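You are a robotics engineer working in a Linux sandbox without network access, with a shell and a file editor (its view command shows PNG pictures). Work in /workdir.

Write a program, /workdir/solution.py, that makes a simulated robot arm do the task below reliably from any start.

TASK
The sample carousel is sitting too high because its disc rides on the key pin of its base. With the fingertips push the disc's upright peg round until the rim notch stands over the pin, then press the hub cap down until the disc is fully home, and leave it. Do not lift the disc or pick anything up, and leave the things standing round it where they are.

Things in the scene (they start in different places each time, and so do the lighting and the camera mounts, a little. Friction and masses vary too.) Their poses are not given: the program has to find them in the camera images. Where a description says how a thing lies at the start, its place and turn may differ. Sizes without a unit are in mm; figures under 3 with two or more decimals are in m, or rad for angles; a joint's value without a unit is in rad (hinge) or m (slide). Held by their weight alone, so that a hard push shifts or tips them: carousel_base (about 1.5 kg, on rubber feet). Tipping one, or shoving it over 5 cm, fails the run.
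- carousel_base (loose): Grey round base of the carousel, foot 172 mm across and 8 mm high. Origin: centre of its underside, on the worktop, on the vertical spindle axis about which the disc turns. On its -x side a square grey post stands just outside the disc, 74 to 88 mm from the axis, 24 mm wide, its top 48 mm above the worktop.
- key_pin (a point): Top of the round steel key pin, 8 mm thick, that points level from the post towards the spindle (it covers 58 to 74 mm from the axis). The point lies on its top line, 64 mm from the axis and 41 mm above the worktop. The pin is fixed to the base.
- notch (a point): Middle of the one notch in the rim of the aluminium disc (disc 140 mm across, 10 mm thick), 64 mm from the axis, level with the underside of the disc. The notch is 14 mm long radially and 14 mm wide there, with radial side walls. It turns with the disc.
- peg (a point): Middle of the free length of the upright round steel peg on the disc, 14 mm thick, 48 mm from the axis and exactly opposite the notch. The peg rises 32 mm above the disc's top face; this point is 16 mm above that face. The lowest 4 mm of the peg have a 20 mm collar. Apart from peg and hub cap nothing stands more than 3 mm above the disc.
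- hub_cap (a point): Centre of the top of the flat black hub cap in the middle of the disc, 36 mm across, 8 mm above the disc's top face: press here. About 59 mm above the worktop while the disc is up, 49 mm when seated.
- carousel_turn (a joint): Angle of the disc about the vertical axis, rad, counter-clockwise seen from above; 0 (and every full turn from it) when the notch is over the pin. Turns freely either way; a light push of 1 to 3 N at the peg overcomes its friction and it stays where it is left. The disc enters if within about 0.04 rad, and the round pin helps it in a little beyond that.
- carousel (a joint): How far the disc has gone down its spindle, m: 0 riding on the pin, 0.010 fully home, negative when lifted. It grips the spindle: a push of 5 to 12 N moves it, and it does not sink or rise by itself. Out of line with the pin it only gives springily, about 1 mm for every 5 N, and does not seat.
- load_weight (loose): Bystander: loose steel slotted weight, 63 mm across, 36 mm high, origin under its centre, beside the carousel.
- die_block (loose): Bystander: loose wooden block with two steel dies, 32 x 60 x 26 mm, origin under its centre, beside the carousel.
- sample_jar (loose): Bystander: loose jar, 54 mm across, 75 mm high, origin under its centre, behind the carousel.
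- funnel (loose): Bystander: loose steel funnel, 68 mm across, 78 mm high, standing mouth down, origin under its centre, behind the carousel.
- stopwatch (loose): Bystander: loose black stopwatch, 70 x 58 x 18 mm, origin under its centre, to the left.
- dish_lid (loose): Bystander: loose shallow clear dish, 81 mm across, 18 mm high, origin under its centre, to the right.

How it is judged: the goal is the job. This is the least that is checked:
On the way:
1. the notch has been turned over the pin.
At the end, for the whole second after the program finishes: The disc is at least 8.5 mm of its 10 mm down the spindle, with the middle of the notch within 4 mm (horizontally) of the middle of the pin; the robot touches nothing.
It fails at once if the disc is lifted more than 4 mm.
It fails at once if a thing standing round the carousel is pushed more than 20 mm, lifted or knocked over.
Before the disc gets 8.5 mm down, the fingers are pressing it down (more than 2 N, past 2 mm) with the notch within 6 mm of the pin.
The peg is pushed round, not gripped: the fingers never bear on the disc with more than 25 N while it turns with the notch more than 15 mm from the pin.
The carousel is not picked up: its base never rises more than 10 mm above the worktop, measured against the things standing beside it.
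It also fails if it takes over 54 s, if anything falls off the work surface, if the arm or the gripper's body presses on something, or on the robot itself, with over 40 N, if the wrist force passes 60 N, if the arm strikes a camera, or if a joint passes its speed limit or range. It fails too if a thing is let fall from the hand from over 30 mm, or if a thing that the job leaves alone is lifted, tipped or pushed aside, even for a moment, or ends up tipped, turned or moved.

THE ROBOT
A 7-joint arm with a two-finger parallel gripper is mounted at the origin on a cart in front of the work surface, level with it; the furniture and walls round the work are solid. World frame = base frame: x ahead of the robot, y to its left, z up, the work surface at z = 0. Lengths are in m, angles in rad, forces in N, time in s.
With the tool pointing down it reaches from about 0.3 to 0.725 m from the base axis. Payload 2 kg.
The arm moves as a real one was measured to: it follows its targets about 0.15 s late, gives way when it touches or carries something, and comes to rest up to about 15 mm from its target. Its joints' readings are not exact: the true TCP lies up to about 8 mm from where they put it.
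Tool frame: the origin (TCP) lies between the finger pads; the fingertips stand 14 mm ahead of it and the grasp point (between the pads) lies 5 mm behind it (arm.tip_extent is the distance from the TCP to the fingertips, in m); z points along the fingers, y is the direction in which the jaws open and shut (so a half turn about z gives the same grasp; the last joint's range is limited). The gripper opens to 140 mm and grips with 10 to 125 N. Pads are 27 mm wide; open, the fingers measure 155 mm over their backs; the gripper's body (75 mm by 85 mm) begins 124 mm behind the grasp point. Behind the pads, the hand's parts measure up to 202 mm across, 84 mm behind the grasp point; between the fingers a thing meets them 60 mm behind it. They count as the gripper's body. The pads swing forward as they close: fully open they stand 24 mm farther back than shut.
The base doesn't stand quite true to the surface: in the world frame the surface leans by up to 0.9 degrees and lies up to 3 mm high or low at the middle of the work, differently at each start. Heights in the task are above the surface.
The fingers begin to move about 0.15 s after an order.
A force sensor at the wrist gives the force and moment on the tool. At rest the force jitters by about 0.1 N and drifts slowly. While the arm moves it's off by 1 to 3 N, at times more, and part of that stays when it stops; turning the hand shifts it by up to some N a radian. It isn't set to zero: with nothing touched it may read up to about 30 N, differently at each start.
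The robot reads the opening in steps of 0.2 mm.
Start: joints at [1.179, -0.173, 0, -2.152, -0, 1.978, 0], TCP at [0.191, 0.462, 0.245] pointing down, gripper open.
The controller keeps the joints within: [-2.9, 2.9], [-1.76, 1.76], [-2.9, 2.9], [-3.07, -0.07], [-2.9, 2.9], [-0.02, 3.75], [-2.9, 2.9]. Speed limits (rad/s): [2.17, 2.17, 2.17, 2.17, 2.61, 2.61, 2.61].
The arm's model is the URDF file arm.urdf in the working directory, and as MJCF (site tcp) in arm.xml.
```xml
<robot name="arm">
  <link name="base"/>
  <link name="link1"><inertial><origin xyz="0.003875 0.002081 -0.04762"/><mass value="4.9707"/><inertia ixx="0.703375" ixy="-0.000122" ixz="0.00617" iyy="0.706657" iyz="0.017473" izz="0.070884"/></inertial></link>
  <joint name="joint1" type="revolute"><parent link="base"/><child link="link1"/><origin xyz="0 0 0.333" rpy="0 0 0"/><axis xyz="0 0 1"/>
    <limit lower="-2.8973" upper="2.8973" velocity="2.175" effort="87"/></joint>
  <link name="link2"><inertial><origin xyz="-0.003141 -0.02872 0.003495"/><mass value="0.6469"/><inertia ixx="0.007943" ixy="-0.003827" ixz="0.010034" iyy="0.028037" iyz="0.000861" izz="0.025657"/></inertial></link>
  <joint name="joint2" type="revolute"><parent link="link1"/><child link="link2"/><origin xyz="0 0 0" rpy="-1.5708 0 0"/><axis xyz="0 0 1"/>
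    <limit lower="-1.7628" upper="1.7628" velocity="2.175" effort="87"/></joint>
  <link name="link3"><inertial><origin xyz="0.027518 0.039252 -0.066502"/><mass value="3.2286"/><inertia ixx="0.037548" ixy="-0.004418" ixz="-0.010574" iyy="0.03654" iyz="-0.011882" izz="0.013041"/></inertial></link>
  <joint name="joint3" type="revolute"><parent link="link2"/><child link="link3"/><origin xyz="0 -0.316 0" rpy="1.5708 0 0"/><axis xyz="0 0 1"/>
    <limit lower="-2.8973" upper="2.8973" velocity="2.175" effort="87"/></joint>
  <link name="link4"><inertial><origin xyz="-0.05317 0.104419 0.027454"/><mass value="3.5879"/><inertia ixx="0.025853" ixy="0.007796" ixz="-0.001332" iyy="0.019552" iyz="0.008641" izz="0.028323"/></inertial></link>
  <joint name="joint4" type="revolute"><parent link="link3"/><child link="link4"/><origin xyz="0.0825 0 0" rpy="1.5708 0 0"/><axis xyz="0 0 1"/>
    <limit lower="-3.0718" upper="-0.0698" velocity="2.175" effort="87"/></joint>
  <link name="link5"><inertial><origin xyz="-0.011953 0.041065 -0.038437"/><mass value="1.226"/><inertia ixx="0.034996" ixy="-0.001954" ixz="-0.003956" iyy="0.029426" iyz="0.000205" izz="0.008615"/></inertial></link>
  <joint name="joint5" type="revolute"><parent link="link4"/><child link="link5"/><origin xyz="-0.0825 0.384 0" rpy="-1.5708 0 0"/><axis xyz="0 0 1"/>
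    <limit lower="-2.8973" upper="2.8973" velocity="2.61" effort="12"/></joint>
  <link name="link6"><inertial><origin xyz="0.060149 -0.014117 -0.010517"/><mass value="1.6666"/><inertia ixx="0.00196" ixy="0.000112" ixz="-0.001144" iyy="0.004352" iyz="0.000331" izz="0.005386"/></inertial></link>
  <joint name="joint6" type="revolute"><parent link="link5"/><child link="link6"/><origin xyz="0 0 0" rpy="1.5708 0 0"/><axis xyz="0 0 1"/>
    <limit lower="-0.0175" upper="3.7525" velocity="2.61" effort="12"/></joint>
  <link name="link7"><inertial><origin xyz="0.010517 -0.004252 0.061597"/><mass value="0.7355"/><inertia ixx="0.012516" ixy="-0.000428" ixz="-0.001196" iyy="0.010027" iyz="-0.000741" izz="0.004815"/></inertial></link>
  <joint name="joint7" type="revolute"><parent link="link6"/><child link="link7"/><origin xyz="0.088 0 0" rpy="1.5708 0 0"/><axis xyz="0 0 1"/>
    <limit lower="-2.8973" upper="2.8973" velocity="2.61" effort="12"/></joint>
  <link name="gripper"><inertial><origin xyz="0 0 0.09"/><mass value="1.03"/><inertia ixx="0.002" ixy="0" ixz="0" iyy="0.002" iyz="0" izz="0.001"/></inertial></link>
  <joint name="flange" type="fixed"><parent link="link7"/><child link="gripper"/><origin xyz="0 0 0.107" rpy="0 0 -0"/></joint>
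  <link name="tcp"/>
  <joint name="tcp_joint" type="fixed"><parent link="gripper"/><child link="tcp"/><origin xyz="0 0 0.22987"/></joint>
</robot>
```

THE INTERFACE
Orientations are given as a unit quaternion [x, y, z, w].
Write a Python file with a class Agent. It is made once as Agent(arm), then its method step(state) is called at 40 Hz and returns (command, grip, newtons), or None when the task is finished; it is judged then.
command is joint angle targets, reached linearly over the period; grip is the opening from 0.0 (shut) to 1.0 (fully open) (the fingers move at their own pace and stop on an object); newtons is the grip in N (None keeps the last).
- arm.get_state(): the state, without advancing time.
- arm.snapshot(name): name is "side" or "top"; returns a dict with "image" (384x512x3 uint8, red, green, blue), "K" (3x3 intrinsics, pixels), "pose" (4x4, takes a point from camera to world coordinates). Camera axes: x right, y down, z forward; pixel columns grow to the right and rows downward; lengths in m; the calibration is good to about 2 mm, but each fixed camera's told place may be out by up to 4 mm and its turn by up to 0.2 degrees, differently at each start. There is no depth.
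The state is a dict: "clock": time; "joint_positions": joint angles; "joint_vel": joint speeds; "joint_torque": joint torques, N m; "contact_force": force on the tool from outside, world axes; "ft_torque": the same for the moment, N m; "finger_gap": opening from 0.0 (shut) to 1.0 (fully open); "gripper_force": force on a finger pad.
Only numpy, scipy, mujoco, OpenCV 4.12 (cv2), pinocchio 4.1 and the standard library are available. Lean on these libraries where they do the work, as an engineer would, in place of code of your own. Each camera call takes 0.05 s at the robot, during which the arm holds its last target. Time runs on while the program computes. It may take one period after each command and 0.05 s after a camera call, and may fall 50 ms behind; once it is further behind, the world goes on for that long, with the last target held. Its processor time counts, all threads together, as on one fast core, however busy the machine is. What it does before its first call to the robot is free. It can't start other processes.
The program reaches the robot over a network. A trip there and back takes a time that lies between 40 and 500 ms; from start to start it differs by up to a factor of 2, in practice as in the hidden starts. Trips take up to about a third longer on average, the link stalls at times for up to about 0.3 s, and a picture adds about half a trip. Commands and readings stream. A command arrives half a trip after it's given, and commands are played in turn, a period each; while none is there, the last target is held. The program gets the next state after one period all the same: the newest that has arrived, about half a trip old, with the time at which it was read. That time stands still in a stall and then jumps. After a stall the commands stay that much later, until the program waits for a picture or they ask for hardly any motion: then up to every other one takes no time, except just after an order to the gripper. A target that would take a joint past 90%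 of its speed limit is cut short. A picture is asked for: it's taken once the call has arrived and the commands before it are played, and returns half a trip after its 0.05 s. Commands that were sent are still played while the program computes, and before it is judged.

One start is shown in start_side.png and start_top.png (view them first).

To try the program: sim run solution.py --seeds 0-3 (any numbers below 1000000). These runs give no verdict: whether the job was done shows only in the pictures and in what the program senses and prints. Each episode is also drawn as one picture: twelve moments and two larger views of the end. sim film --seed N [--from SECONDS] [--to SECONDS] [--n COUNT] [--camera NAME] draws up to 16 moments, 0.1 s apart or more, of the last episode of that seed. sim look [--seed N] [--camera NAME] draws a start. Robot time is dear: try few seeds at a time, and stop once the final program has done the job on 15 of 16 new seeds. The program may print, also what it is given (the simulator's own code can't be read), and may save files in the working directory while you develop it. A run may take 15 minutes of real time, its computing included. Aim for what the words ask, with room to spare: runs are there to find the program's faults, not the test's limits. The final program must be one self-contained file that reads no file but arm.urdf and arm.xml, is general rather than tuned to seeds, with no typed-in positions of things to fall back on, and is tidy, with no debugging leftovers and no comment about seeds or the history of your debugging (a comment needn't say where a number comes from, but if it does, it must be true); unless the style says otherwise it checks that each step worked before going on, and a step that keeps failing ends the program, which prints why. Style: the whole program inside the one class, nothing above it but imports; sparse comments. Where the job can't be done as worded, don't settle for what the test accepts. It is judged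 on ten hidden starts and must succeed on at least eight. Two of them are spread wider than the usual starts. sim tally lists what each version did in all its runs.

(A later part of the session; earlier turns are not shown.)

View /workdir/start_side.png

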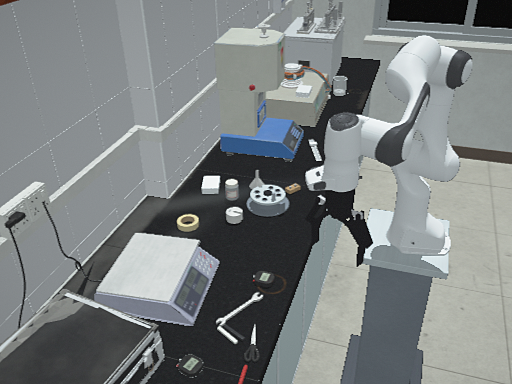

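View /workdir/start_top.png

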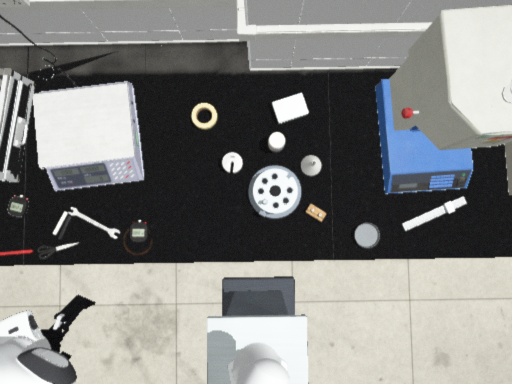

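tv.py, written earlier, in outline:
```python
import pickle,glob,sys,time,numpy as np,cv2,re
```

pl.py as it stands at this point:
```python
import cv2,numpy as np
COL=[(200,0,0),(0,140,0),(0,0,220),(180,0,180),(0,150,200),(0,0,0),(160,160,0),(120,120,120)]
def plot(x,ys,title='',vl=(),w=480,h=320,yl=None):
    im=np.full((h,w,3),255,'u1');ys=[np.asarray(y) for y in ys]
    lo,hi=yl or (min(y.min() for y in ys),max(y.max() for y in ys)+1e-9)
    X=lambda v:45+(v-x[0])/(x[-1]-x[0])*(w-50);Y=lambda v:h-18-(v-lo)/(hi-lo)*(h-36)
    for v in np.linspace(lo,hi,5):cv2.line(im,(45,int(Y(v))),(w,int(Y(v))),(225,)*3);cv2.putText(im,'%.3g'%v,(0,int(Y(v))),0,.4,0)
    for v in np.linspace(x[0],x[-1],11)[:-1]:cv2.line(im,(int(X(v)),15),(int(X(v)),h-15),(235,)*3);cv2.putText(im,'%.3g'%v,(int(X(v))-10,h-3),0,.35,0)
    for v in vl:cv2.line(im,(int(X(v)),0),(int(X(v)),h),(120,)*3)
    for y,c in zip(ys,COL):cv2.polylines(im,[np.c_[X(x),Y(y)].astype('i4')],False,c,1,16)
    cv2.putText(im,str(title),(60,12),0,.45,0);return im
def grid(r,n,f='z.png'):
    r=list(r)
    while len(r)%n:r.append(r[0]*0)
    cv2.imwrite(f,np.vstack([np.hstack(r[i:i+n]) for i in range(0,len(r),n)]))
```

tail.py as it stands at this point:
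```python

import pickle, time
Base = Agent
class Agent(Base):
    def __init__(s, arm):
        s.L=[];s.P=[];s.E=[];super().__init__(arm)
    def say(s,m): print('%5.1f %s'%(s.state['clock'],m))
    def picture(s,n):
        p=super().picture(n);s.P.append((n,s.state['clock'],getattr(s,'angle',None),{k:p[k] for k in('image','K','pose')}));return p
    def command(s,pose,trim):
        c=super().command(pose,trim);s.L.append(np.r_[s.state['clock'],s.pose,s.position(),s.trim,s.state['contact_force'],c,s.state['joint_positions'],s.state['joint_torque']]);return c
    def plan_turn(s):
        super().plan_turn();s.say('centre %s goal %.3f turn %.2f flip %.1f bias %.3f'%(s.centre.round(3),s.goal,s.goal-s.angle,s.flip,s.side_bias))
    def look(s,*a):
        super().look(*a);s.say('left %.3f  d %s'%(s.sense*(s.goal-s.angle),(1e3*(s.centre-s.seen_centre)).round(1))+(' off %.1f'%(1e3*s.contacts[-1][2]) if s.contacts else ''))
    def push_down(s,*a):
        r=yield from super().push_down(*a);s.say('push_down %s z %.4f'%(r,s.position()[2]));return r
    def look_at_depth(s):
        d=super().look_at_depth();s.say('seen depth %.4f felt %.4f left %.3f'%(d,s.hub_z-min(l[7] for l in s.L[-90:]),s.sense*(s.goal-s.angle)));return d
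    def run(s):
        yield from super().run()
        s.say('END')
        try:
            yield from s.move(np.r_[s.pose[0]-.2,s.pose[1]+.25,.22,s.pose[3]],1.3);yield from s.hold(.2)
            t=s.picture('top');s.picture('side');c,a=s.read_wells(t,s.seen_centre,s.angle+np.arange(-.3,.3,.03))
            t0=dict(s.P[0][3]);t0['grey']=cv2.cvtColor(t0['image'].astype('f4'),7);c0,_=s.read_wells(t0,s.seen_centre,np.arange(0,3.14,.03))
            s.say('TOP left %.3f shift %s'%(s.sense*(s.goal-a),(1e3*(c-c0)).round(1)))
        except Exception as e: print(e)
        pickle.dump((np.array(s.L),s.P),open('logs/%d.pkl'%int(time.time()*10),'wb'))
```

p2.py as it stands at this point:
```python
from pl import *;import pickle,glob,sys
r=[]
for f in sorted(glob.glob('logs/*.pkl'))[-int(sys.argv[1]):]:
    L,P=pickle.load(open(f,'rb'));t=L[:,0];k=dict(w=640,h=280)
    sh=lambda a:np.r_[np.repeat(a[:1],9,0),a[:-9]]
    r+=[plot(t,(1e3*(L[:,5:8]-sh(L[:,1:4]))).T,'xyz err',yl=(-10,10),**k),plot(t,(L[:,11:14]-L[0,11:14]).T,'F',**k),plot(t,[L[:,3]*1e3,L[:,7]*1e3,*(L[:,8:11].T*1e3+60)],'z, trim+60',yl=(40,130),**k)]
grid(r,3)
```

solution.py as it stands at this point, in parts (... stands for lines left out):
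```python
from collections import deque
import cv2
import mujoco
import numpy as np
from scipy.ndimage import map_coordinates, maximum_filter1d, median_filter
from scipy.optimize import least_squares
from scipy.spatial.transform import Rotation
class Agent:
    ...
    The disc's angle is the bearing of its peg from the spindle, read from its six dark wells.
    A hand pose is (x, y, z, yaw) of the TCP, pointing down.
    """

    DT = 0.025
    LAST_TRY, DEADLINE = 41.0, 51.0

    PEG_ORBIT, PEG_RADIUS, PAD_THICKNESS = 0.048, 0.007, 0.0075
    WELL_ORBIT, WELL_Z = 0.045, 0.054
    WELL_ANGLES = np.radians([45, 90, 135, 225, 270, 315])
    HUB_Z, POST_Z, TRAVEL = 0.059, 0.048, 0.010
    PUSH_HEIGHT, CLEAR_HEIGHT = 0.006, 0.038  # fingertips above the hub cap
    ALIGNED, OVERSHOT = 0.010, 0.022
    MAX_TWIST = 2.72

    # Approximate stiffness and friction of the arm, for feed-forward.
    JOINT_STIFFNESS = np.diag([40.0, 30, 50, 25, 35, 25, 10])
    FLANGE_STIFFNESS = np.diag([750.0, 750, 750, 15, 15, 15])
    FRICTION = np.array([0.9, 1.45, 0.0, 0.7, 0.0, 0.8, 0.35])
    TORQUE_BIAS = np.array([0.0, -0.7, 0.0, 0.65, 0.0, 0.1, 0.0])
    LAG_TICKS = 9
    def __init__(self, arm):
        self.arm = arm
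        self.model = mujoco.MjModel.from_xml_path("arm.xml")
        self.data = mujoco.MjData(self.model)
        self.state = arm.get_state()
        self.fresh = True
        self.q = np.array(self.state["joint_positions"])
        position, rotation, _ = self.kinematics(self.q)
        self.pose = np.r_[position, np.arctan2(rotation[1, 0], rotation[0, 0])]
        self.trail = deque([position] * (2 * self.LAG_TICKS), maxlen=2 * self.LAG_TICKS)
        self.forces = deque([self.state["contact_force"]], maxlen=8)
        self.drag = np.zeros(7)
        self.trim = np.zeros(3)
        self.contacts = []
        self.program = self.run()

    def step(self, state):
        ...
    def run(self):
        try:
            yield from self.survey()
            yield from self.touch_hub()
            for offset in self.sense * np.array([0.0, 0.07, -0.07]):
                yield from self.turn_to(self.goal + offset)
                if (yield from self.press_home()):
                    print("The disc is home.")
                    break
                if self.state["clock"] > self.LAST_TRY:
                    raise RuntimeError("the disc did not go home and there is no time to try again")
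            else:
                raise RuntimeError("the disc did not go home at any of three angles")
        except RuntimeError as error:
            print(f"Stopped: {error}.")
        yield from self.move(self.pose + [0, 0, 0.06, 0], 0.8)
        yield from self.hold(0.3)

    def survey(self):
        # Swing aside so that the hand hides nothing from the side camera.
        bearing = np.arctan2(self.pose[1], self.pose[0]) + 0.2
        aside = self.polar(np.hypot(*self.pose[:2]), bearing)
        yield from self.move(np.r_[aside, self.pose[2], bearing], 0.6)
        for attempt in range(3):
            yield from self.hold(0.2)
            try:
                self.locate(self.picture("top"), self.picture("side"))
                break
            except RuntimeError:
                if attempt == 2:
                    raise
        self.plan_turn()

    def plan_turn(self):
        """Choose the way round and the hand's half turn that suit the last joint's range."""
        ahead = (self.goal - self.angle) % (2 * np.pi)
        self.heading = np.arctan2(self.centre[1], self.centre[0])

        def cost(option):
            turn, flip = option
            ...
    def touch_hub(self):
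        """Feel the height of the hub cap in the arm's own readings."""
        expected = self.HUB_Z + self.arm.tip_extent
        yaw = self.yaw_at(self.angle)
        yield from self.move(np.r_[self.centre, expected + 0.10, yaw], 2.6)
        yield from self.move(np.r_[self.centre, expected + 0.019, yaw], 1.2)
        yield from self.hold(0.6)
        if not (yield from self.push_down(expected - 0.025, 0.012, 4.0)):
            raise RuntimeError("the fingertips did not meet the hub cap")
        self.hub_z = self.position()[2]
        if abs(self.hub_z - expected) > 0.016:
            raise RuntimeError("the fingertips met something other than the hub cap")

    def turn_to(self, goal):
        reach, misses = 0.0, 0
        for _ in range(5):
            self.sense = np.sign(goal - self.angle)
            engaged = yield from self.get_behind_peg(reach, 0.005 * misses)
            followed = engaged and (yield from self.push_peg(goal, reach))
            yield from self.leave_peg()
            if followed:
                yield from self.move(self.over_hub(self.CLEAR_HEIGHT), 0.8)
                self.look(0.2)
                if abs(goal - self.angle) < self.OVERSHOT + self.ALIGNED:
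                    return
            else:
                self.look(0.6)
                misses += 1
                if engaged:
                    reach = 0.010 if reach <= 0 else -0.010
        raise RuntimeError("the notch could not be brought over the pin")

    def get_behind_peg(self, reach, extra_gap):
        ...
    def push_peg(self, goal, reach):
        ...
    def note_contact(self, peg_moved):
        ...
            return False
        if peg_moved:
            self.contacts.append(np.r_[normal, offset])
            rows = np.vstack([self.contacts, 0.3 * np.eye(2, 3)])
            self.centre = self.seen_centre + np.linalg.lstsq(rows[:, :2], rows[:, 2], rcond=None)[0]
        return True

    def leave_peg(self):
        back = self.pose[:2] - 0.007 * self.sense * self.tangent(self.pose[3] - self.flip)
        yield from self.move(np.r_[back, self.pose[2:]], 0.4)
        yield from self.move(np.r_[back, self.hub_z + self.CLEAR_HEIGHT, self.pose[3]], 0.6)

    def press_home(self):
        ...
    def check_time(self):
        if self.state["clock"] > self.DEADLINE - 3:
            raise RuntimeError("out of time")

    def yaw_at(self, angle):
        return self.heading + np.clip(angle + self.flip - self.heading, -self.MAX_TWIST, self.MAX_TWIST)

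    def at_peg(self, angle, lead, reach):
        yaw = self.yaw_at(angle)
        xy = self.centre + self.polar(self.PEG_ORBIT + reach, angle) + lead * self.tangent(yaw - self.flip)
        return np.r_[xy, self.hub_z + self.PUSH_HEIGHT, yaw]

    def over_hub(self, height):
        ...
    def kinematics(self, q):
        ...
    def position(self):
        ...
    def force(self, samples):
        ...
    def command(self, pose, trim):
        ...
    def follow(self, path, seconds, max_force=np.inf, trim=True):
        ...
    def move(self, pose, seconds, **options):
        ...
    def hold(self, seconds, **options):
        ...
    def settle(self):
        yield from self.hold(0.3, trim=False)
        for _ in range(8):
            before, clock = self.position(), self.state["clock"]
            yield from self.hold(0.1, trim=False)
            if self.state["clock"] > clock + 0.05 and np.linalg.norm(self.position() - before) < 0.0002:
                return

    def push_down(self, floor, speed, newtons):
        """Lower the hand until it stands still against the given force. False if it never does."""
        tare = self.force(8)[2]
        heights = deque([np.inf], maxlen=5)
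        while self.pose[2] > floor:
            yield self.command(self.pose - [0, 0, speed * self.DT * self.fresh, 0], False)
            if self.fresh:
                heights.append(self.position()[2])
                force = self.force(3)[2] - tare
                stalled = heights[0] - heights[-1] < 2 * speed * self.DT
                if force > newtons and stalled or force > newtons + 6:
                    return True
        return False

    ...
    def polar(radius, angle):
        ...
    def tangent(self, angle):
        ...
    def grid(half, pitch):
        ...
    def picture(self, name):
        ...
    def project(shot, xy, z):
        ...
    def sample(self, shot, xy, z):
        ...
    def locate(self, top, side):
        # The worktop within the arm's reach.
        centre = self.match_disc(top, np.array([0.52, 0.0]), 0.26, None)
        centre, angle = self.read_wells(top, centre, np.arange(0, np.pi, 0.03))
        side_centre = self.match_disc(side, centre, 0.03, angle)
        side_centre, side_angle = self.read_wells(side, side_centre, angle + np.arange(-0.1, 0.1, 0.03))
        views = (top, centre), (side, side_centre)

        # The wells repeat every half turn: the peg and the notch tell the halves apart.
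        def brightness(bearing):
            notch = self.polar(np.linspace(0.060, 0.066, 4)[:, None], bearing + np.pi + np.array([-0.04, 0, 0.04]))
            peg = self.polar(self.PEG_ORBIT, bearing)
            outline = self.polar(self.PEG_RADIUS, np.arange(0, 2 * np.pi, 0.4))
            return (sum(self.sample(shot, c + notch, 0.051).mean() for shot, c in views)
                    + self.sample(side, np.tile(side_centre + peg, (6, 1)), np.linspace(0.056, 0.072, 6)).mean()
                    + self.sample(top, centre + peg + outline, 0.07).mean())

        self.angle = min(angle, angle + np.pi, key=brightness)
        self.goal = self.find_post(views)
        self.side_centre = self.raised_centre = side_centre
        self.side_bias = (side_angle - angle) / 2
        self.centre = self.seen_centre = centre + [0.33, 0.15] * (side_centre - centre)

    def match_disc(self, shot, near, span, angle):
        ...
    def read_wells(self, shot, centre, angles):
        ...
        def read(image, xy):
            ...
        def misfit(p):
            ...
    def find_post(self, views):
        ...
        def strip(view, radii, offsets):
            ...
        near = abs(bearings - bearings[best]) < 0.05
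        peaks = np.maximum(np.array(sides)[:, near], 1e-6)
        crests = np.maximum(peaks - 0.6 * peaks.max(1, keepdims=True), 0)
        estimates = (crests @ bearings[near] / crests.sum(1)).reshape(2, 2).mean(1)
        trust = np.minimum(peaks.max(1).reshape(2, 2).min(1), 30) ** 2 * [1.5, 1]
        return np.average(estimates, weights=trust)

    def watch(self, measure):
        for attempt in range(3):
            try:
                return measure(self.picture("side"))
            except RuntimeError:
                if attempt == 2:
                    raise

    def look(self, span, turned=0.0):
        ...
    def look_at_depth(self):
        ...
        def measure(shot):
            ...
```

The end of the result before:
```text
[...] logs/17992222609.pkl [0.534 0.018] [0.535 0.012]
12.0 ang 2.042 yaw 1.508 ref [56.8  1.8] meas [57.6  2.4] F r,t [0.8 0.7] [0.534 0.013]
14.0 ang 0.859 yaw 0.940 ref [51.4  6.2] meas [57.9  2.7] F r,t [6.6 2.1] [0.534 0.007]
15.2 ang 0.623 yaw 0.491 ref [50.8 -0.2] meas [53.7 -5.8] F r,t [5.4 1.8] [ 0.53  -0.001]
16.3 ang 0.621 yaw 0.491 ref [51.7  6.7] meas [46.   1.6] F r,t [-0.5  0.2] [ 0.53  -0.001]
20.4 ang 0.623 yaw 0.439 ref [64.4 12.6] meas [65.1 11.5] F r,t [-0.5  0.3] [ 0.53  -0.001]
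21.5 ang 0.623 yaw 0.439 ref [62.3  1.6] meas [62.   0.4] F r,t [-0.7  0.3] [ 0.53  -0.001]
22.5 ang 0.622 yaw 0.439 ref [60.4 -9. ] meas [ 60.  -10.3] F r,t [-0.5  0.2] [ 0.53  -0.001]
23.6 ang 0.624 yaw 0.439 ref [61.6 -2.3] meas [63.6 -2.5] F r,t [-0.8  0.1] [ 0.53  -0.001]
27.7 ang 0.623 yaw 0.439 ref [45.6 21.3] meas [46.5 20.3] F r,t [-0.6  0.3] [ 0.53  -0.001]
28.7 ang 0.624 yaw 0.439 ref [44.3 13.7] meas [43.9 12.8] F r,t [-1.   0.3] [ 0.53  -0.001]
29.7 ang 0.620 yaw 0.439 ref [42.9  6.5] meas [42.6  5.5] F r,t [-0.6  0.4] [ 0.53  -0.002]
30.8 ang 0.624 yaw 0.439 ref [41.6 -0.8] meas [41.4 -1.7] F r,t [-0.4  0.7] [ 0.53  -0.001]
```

```bash
cd /workdir; python3 - <<'E'
s=open('solution.py').read()
def rep(a,b):
    global s
    assert s.count(a)==1,a
    s=s.replace(a,b)
def between(a,b,new):
    global s
    i=s.index(a);j=s.index(b,i);s=s[:i]+new+s[j:]
rep("    PEG_ORBIT, PEG_RADIUS, PAD_THICKNESS = 0.048, 0.007, 0.0075\n","""    PEG_ORBIT, PEG_RADIUS = 0.048, 0.007
    PAD_WIDTH, PAD_THICKNESS = 0.027, 0.0075
    TOUCHING = PEG_RADIUS + PAD_THICKNESS
""")
rep("        self.contacts = []\n","""        # Swung a little aside, the hand hides nothing from either camera.
        bearing = np.arctan2(position[1], position[0]) + 0.2
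        self.lookout = np.r_[self.polar(np.hypot(*position[:2]), bearing), position[2], bearing]
""")
between("            yield from self.survey()","                if (yield from self.press_home","""            yield from self.survey(0.6)
            yield from self.touch_hub()
            yield from self.sight_fingers()
            for offset in self.sense * np.array([0.0, 0.07, -0.07]):
                yield from self.turn_to(offset)
""")
between("    def survey","        for attempt in range(3):\n            yield","""    def survey(self, seconds):
        yield from self.move(self.lookout, seconds)
""")
rep("""        self.plan_turn()
""","""        self.plan_turn()
        yield from self.move(np.r_[self.centre, 0.17, self.yaw_at(self.angle)], 2.6)

    def survey_again(self):
        before, centre = self.raised_centre, self.centre
        yield from self.move(np.r_[self.pose[:2], 0.17, self.pose[3]], 0.6)
        yield from self.survey(2.4)
        self.centre = centre + self.raised_centre - before
""")
between("        yaw = self.yaw_at(self.angle)\n","        yield from self.hold(0.6)","""        yield from self.move(np.r_[self.centre, expected + 0.019, self.pose[3]], 1.2)
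""")
between("    def turn_to","    def leave_peg",'''    def sight_fingers(self):
        """Show the fingertips against the blank part of the disc, to tie the arm to the side camera."""
        camera = self.backdrop["pose"][:2, 3] - self.centre
        spot = self.centre - self.polar(0.036, self.angle) + 0.012 * camera / np.linalg.norm(camera)
        yield from self.move(self.over_hub(self.PUSH_HEIGHT + 0.002), 0.4)
        yield from self.move(np.r_[spot, self.hub_z + self.PUSH_HEIGHT, self.pose[3]], 0.7)
        yield from self.settle()
        tip = self.position()
        seen = self.watch(lambda shot: self.find_fingers(shot, tip))
        self.centre = self.side_centre + tip[:2] - seen

    def turn_to(self, offset):
        for _ in range(4):
            self.check_time()
            self.sense = np.sign(self.goal + offset - self.angle)
            if (yield from self.get_behind_peg()):
                yield from self.push_peg(self.goal + offset)
            yield from self.leave_peg()
            yield from self.move(self.over_hub(self.CLEAR_HEIGHT), 0.8)
            self.look(0.6)
            if self.base_shifted():
                yield from self.survey_again()
            if abs(self.goal + offset - self.angle) < self.NEAR_ENOUGH:
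                return
        raise RuntimeError("the notch could not be brought over the pin")

    def get_behind_peg(self):
        low = self.at_peg(self.angle, self.TOUCHING + 0.010)
        high = np.r_[low[:2], self.hub_z + self.CLEAR_HEIGHT, low[3]]
        yield from self.move(np.r_[self.pose[:2], high[2], self.pose[3]], 0.6)
        yield from self.move(high, 1.0)
        yield from self.hold(0.3)
        return ((yield from self.move(low, 0.9, max_force=6.0))
                and (yield from self.hold(0.3, max_force=6.0))
                and (yield from self.move(self.at_peg(self.angle, self.TOUCHING + 0.002), 0.5, max_force=6.0)))

    def push_peg(self, goal):
        """Push in shrinking strokes, looking after each. Gives up if the peg jams or is lost."""
        for _ in range(14):
            left = self.sense * (goal - self.angle)
            if left < self.ALIGNED:
                return
            self.check_time()
            stroke = self.sense * min(0.9, max(0.8 * left, min(left - 0.003, 0.04)))
            start, behind = self.angle, self.behind_peg(self.pose)
            slip = self.pose - self.at_peg(start, behind)
            free = yield from self.follow(lambda u: self.at_peg(start + u * stroke, behind) + (1 - u) * slip,
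                                          0.3 + 1.3 * abs(stroke), max_force=8.0)
            yield from self.settle()
            self.look(abs(stroke) / 2 + 0.3, stroke / 2)
            if not free or self.behind_peg(self.position()) < 0.002 or self.base_shifted():
                return

    def behind_peg(self, point):
        normal = self.tangent(self.yaw_at(self.angle) - self.flip)
        return self.sense * (self.at_peg(self.angle, 0.0)[:2] - point[:2]) @ normal

    def base_shifted(self):
        return np.linalg.norm(self.side_centre - self.raised_centre) > 0.006

''')
between("    def at_peg","        return np.r_[xy","""    def at_peg(self, angle, behind):
        yaw = self.yaw_at(angle)
        xy = self.centre + self.polar(self.PEG_ORBIT, angle) - self.sense * behind * self.tangent(yaw - self.flip)
""")
rep("ALIGNED, OVERSHOT = 0.010, 0.022","ALIGNED, NEAR_ENOUGH = 0.008, 0.028")
rep("self.centre = self.seen_centre = centre","self.backdrop = side\n        self.centre = centre")
rep("    def watch(",'''    def find_fingers(self, shot, tip):
        """Where the fingertips stand as the camera sees it, from their outline on the white disc."""
        pitch, half, span = 0.001, 60, 24
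        z = tip[2] - self.hub_z + self.HUB_Z
        area = tip[:2] + self.grid(half + span, pitch)
        before, now = self.sample(self.backdrop, area, z), self.sample(shot, area, z)
        black, white = np.percentile(before, [3, 97])
        kept = np.clip((now - black) / np.maximum(before - black, 1), 0, 1)
        blank = before > black + 0.6 * (white - black)
        lit = np.maximum(cv2.dilate(kept * blank, np.ones((15, 15))), 0.35)
        evidence = (blank * (1 - 2 * kept / lit)).astype(np.float32)

        across, along = self.polar(self.PAD_WIDTH / 2, self.pose[3]), self.PAD_THICKNESS * self.tangent(self.pose[3])
        corners = np.array([a * across + b * along for a in (1, -1) for b in (1, -1)])
        sight = np.r_[tip[:2], z] - shot["pose"][:3, 3]
        outline = np.vstack([corners, corners - 0.03 * sight[:2] / sight[2]])
        template = np.zeros((2 * half + 1,) * 2, np.float32)
        cv2.fillConvexPoly(template, cv2.convexHull(np.rint(outline[:, ::-1] / pitch + half).astype(np.int32)), 1)
        beyond = (self.grid(half, pitch) @ sight[:2]) / np.linalg.norm(sight[:2])
        band = cv2.dilate(template, np.ones((21, 21))) - template
        template = (template - band) * np.clip((0.04 - beyond) / 0.02, 0, 1).astype(np.float32)

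        match = cv2.matchTemplate(evidence, template, cv2.TM_CCORR)
        shift = self.grid(span, pitch)[match > 0.97 * match.max()].mean(0)
        if match.max() < 300 or abs(shift).max() > (span - 1) * pitch:
            raise RuntimeError("the fingertips were not seen over the disc")
        return tip[:2] + shift

    def watch(''')
open('solution.py','w').write(s)
s=open('tail.py').read()
between("        super().look(*a)","    def push_down","""        super().look(*a);s.say('left %.3f behind %.1f shift %s'%(s.sense*(s.goal-s.angle),1e3*s.behind_peg(s.position()),(1e3*(s.side_centre-s.raised_centre)).round(1)))
    def find_fingers(s,shot,tip):
        s.FF=(tip,s.hub_z,s.pose.copy());r=super().find_fingers(shot,tip);s.say('fingers %s delta %s'%((1e3*(r-tip[:2])).round(1),(1e3*(s.side_centre+tip[:2]-r-s.centre)).round(1)));return r
""")
s=s.replace('s.seen_centre','s.centre0').replace("super().plan_turn();","super().plan_turn();s.centre0=s.centre;").replace("(np.array(s.L),s.P),open(","(np.array(s.L),s.P),open(").replace("        pickle.dump(","        s.P[2][3]['FF']=getattr(s,'FF',None)\n        pickle.dump(").replace("c,a=s.read_wells(t,s.centre0","c,a=s.read_wells(t,s.match_disc(t,s.centre0,.03,None)").replace("read_wells(t0,s.centre0","read_wells(t0,s.match_disc(t0,s.centre0,.03,None)")
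open('tail.py','w').write(s)
E
cat solution.py tail.py > dev.py; sim run dev.py --seeds 1-2; python3 p2.py 2
```

View /workdir/z.png

```text
seed 1: ran (31.38 s)
  peaks (forces smoothed over 0.04 s; joint_speed as a share of its limit): {'wrist_N': 21.8, 'joint_speed': 0.62}
  printed:
      0.8 centre [0.534 0.018] goal 0.387 turn -2.22 flip 0.0 bias 0.001
      7.0 push_down True z 0.0765
      8.6 fingers [-3.5 -3.3] delta [ 4.1 -2.9]
     14.2 left 1.434 behind 12.3 shift [-0.4  0.2]
     16.2 left 0.531 behind 10.3 shift [ 0.2 -0.5]
     17.6 left 0.095 behind 9.9 shift [-0.2 -0.2]
     18.6 left 0.019 behind 10.0 shift [-0.  -0.1]
     19.4 left 0.014 behind 9.7 shift [ 0. -0.]
     20.2 left -0.006 behind 10.0 shift [-0.2 -0.3]
     22.1 left 0.005 behind 0.9 shift [0.2 0.2]
     25.4 push_down True z 0.0659
     27.1 seen depth 0.0100 felt 0.0106 left 0.002
    The disc is home.
     28.3 END
     29.8 TOP left 0.001 shift [-0.5 -0.1]
seed 2: ran (30.07 s)
  peaks (forces smoothed over 0.04 s; joint_speed as a share of its limit): {'wrist_N': 22.15, 'joint_speed': 0.36}
  printed:
      0.8 centre [0.571 0.104] goal 0.229 turn 1.70 flip 0.0 bias 0.002
      6.9 push_down True z 0.0772
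      8.5 fingers [-2.1 19.3] delta [ 2.9 -8.9]
     14.1 left 0.887 behind 13.9 shift [-0.1  0. ]
     15.9 left 0.212 behind 12.0 shift [0. 0.]
     16.9 left 0.047 behind 11.6 shift [0.2 0.2]
     17.8 left 0.023 behind 11.3 shift [0. 0.]
     18.6 left 0.000 behind 11.4 shift [-0.   0.2]
     20.5 left 0.000 behind 6.5 shift [-0.1  0.3]
     24.0 push_down True z 0.0664
     25.7 seen depth 0.0102 felt 0.0108 left 0.008
    The disc is home.
     27.0 END
     28.5 TOP left 0.006 shift [-1.  -0.7]
seed 1 drawn, picture: /workdir/pics/film_21_1.png
seed 2 drawn, picture: /workdir/pics/film_21_2.png
2 run
```

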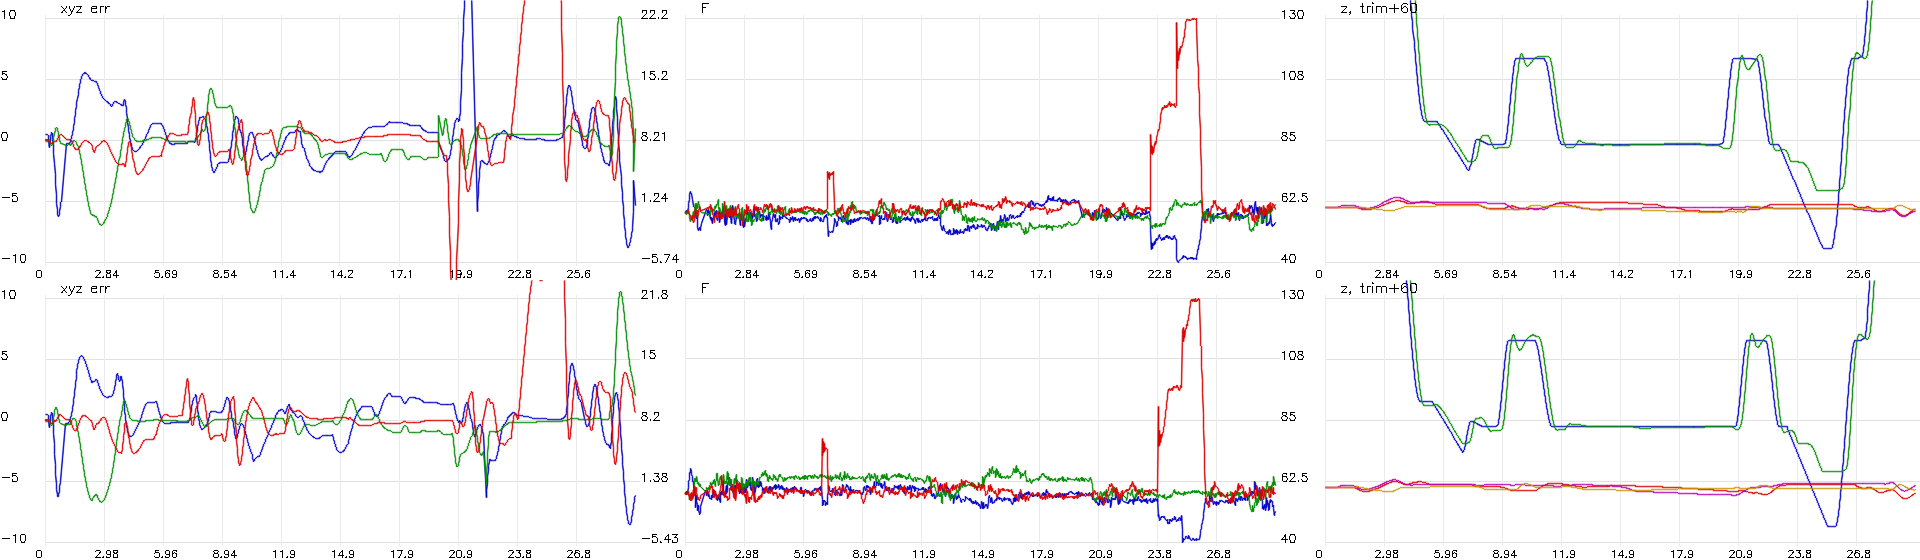

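```bash
cd /workdir; python3 - <<'E'
s=open('solution.py').read()
def rep(a,b):
    global s
    assert s.count(a)==1,a
    s=s.replace(a,b)
rep("pitch, half, span = 0.001, 60, 24","pitch, half, span = 0.001, 60, 22")
rep("        area = tip[:2] + self.grid(half + span, pitch)","        expected = tip[:2] + self.side_centre - self.centre\n        area = expected + self.grid(half + span, pitch)")
rep("        return tip[:2] + shift","        return expected + shift")
rep("self.TOUCHING + 0.002), 0.5","self.TOUCHING), 0.5")
rep("self.TOUCHING + 0.010)","self.TOUCHING + 0.009)")
open('solution.py','w').write(s)
E
cat > p5.py <<'E'
import sys,tv;from tv import *;from pl import grid
exec(tv.src.replace("        shift = self.grid(span","        self.ev=evidence;self.mm=match.max();self.tp=template;self.ar=area\n        shift = self.grid(span"),tv.__dict__)
r=[]
for f in sorted(glob.glob('logs/*.pkl'))[-int(sys.argv[1]):]:
    L,P=pickle.load(open(f,'rb'));a=tv.new();a.locate(G(P[0][3]),G(P[1][3]));sh=G(P[2][3]);tip,a.hub_z,a.pose=sh['FF']
    p=a.find_fingers(sh,tip);print(f,a.mm,(1e3*(a.side_centre+tip[:2]-p-a.centre)).round(1));z=tip[2]-a.hub_z+a.HUB_Z
    u=a.project(sh,a.side_centre,.055).astype(int);im=cv2.resize(sh['image'][u[1]-22:u[1]+18,u[0]-24:u[0]+24,::-1],None,fx=8,fy=8,interpolation=2);im=(255*(im/255)**.7).astype('u1')
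    c=p+np.array([i*a.polar(.0135,a.pose[3])+j*.0075*a.tangent(a.pose[3]) for i,j in((1,1),(1,-1),(-1,-1),(-1,1))])
    for h in(0,.02):cv2.polylines(im,[((a.project(sh,c,z+h)-u+[24.5,22.5])*8).astype('i4')],True,(0,0,255))
    r.append(im)
grid(r,4,'z2.png')
E
python3 p5.py 2
```

View /workdir/z2.png

View /workdir/pics/film_21_2.png

```text
logs/17992224854.pkl 1305.7365 [ 3.1 -9.2]
logs/17992224858.pkl 1370.7996 [ 4. -3.]
```

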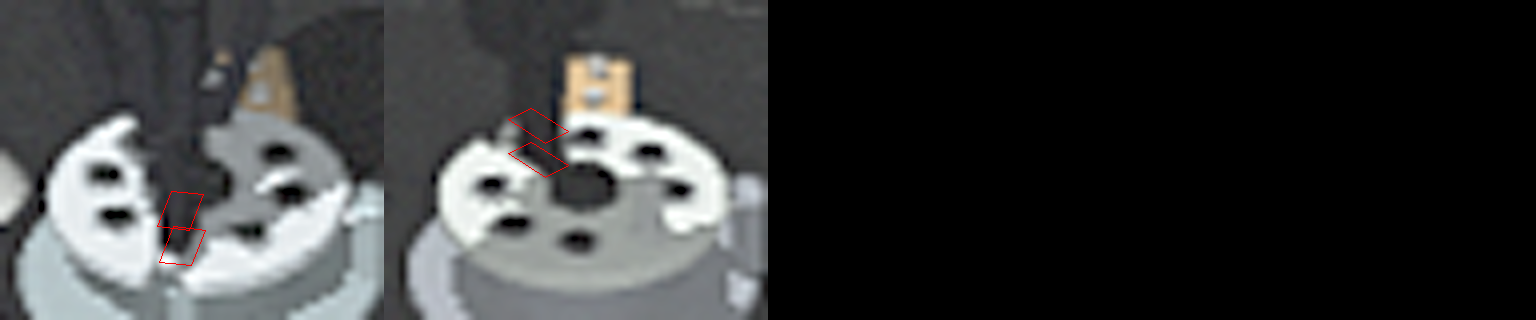

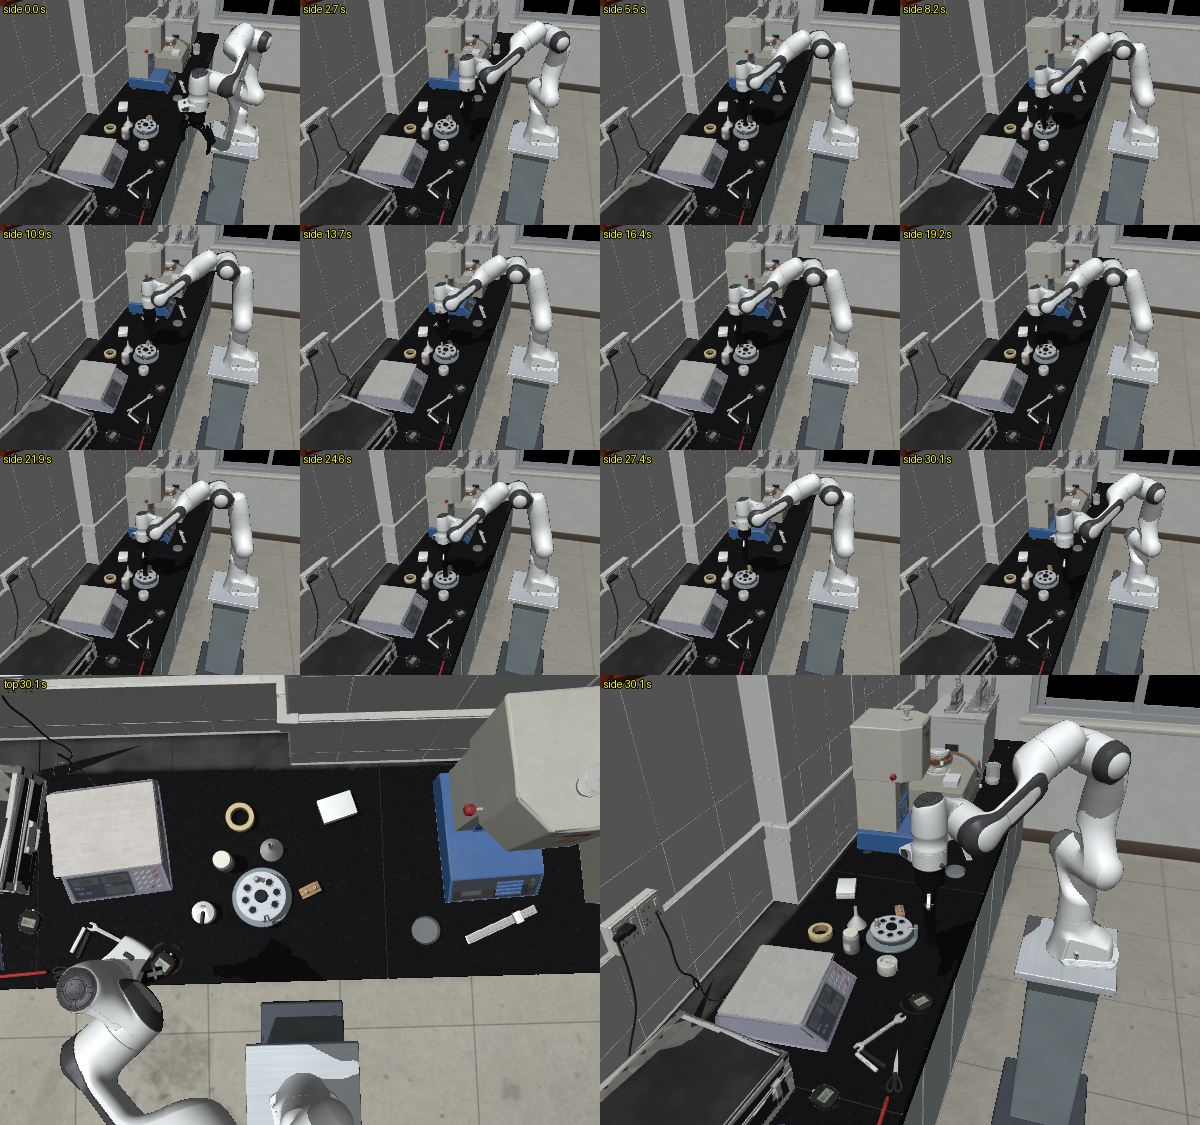

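```bash
cd /workdir; cat solution.py tail.py > dev.py; sim run dev.py --seeds 3,6,10,11,15 | grep -v drawn; python3 p2.py 5; python3 p5.py 7
```

View /workdir/z.png

View /workdir/z2.png

```text
seed 3: ran (28.53 s)
  peaks (forces smoothed over 0.04 s; joint_speed as a share of its limit): {'wrist_N': 20.54, 'joint_speed': 0.41}
  printed:
      0.8 centre [0.553 0.034] goal 0.022 turn -1.17 flip 0.0 bias -0.001
      7.2 push_down True z 0.0741
      8.9 fingers [-3.2 -5.2] delta [3. 4.]
     14.5 left 0.343 behind 11.0 shift [ 0.4 -1.1]
     15.7 left 0.062 behind 10.7 shift [ 0.8 -0.9]
     16.6 left 0.021 behind 10.5 shift [ 0.8 -0.9]
     17.4 left -0.000 behind 10.7 shift [ 0.9 -1.1]
     19.3 left 0.001 behind 1.2 shift [ 0.8 -1.2]
     22.6 push_down True z 0.0636
     24.2 seen depth 0.0090 felt 0.0105 left -0.003
    The disc is home.
     25.5 END
     27.0 TOP left 0.005 shift [-0.7 -0.4]
seed 6: ran (30.24 s)
  peaks (forces smoothed over 0.04 s; joint_speed as a share of its limit): {'wrist_N': 22.78, 'joint_speed': 0.5}
  printed:
      0.8 centre [0.576 0.042] goal -0.306 turn 2.01 flip 0.0 bias -0.001
      6.8 push_down True z 0.0789
      8.4 fingers [-1.4 -2.4] delta [1.6 1.7]
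     14.0 left 1.151 behind 14.4 shift [-0.1 -0.3]
     16.0 left 0.135 behind 17.3 shift [-0.1 -0.5]
     17.0 left 0.021 behind 18.1 shift [-0.1 -0.4]
     18.0 left 0.015 behind 18.1 shift [-0.4 -0.2]
     18.8 left 0.003 behind 18.1 shift [-0.3 -0.3]
     20.7 left 0.003 behind 9.1 shift [-0.2 -0.2]
     24.3 push_down True z 0.0683
     26.0 seen depth 0.0100 felt 0.0107 left 0.005
    The disc is home.
     27.2 END
     28.7 TOP left 0.005 shift [-1.  -0.4]
seed 10: ran (31.33 s)
  peaks (forces smoothed over 0.04 s; joint_speed as a share of its limit): {'wrist_N': 22.01, 'joint_speed': 0.71}
  printed:
      0.8 centre [ 0.492 -0.145] goal -0.719 turn -3.20 flip 0.0 bias 0.001
      6.9 push_down True z 0.0777
      8.4 fingers [0.6 9. ] delta [-1.4 -1.9]
     14.0 left 2.430 behind 9.4 shift [-0.2  0.3]
     16.0 left 1.526 behind 7.6 shift [-0.2 -0.6]
     18.0 left 0.566 behind 9.0 shift [-0.1 -0. ]
     19.4 left 0.044 behind 12.0 shift [-0.1 -0. ]
     20.2 left -0.003 behind 12.2 shift [-0.1  0.1]
     22.2 left -0.002 behind 2.6 shift [-0.1  0.1]
     25.4 push_down True z 0.0672
     27.1 seen depth 0.0102 felt 0.0106 left 0.001
    The disc is home.
     28.3 END
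     29.8 TOP left -0.004 shift [-0.3  1. ]
seed 11: ran (28.63 s)
  peaks (forces smoothed over 0.04 s; joint_speed as a share of its limit): {'wrist_N': 21.3, 'joint_speed': 0.39}
  printed:
      0.8 centre [0.511 0.053] goal -0.759 turn -1.44 flip 0.0 bias 0.001
      7.3 push_down True z 0.0728
      8.8 fingers [6.2 4. ] delta [2.8 1.1]
     14.4 left 0.620 behind 10.5 shift [0.2 0.1]
     15.8 left 0.056 behind 12.3 shift [ 0.5 -0.1]
     16.7 left 0.024 behind 12.5 shift [ 0.1 -0.2]
     17.6 left -0.010 behind 12.8 shift [ 0.1 -0.2]
     19.5 left -0.020 behind 3.2 shift [-0.2  0.1]
     22.7 push_down True z 0.0624
     24.4 seen depth 0.0098 felt 0.0105 left -0.009
    The disc is home.
     25.6 END
     27.1 TOP left -0.012 shift [-0.4 -0.6]
seed 15: ran (31.22 s)
  peaks (forces smoothed over 0.04 s; joint_speed as a share of its limit): {'wrist_N': 22.31, 'joint_speed': 0.38}
  printed:
      0.8 centre [0.493 0.062] goal -0.768 turn 2.79 flip 3.1 bias -0.001
      7.2 push_down True z 0.0743
      8.7 fingers [-8.2  6.7] delta [ 4.9 -2.7]
     14.3 left 1.985 behind 10.5 shift [ 0.1 -0. ]
     16.3 left 1.020 behind 11.6 shift [0.1 0.2]
     18.2 left 0.135 behind 15.0 shift [0.3 0.1]
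     19.2 left 0.018 behind 15.8 shift [ 0.3 -0.1]
     20.1 left 0.005 behind 16.0 shift [0.2 0.1]
     22.0 left 0.008 behind 2.4 shift [0.  0.3]
     25.2 push_down True z 0.0637
     26.9 seen depth 0.0104 felt 0.0106 left 0.007
    The disc is home.
     28.1 END
     29.6 TOP left 0.006 shift [-0.3 -0.6]
5 run
logs/17992224854.pkl 1305.7365 [ 3.1 -9.2]
logs/17992224858.pkl 1370.7996 [ 4. -3.]
logs/17992225867.pkl 1455.2456 [3. 4.]
logs/17992225919.pkl 1259.7502 [2.8 1.1]
logs/17992225935.pkl 1651.6958 [1.6 1.7]
logs/17992225945.pkl 1461.7527 [-1.4 -1.9]
logs/17992226387.pkl 1426.7178 [ 4.9 -2.7]
```

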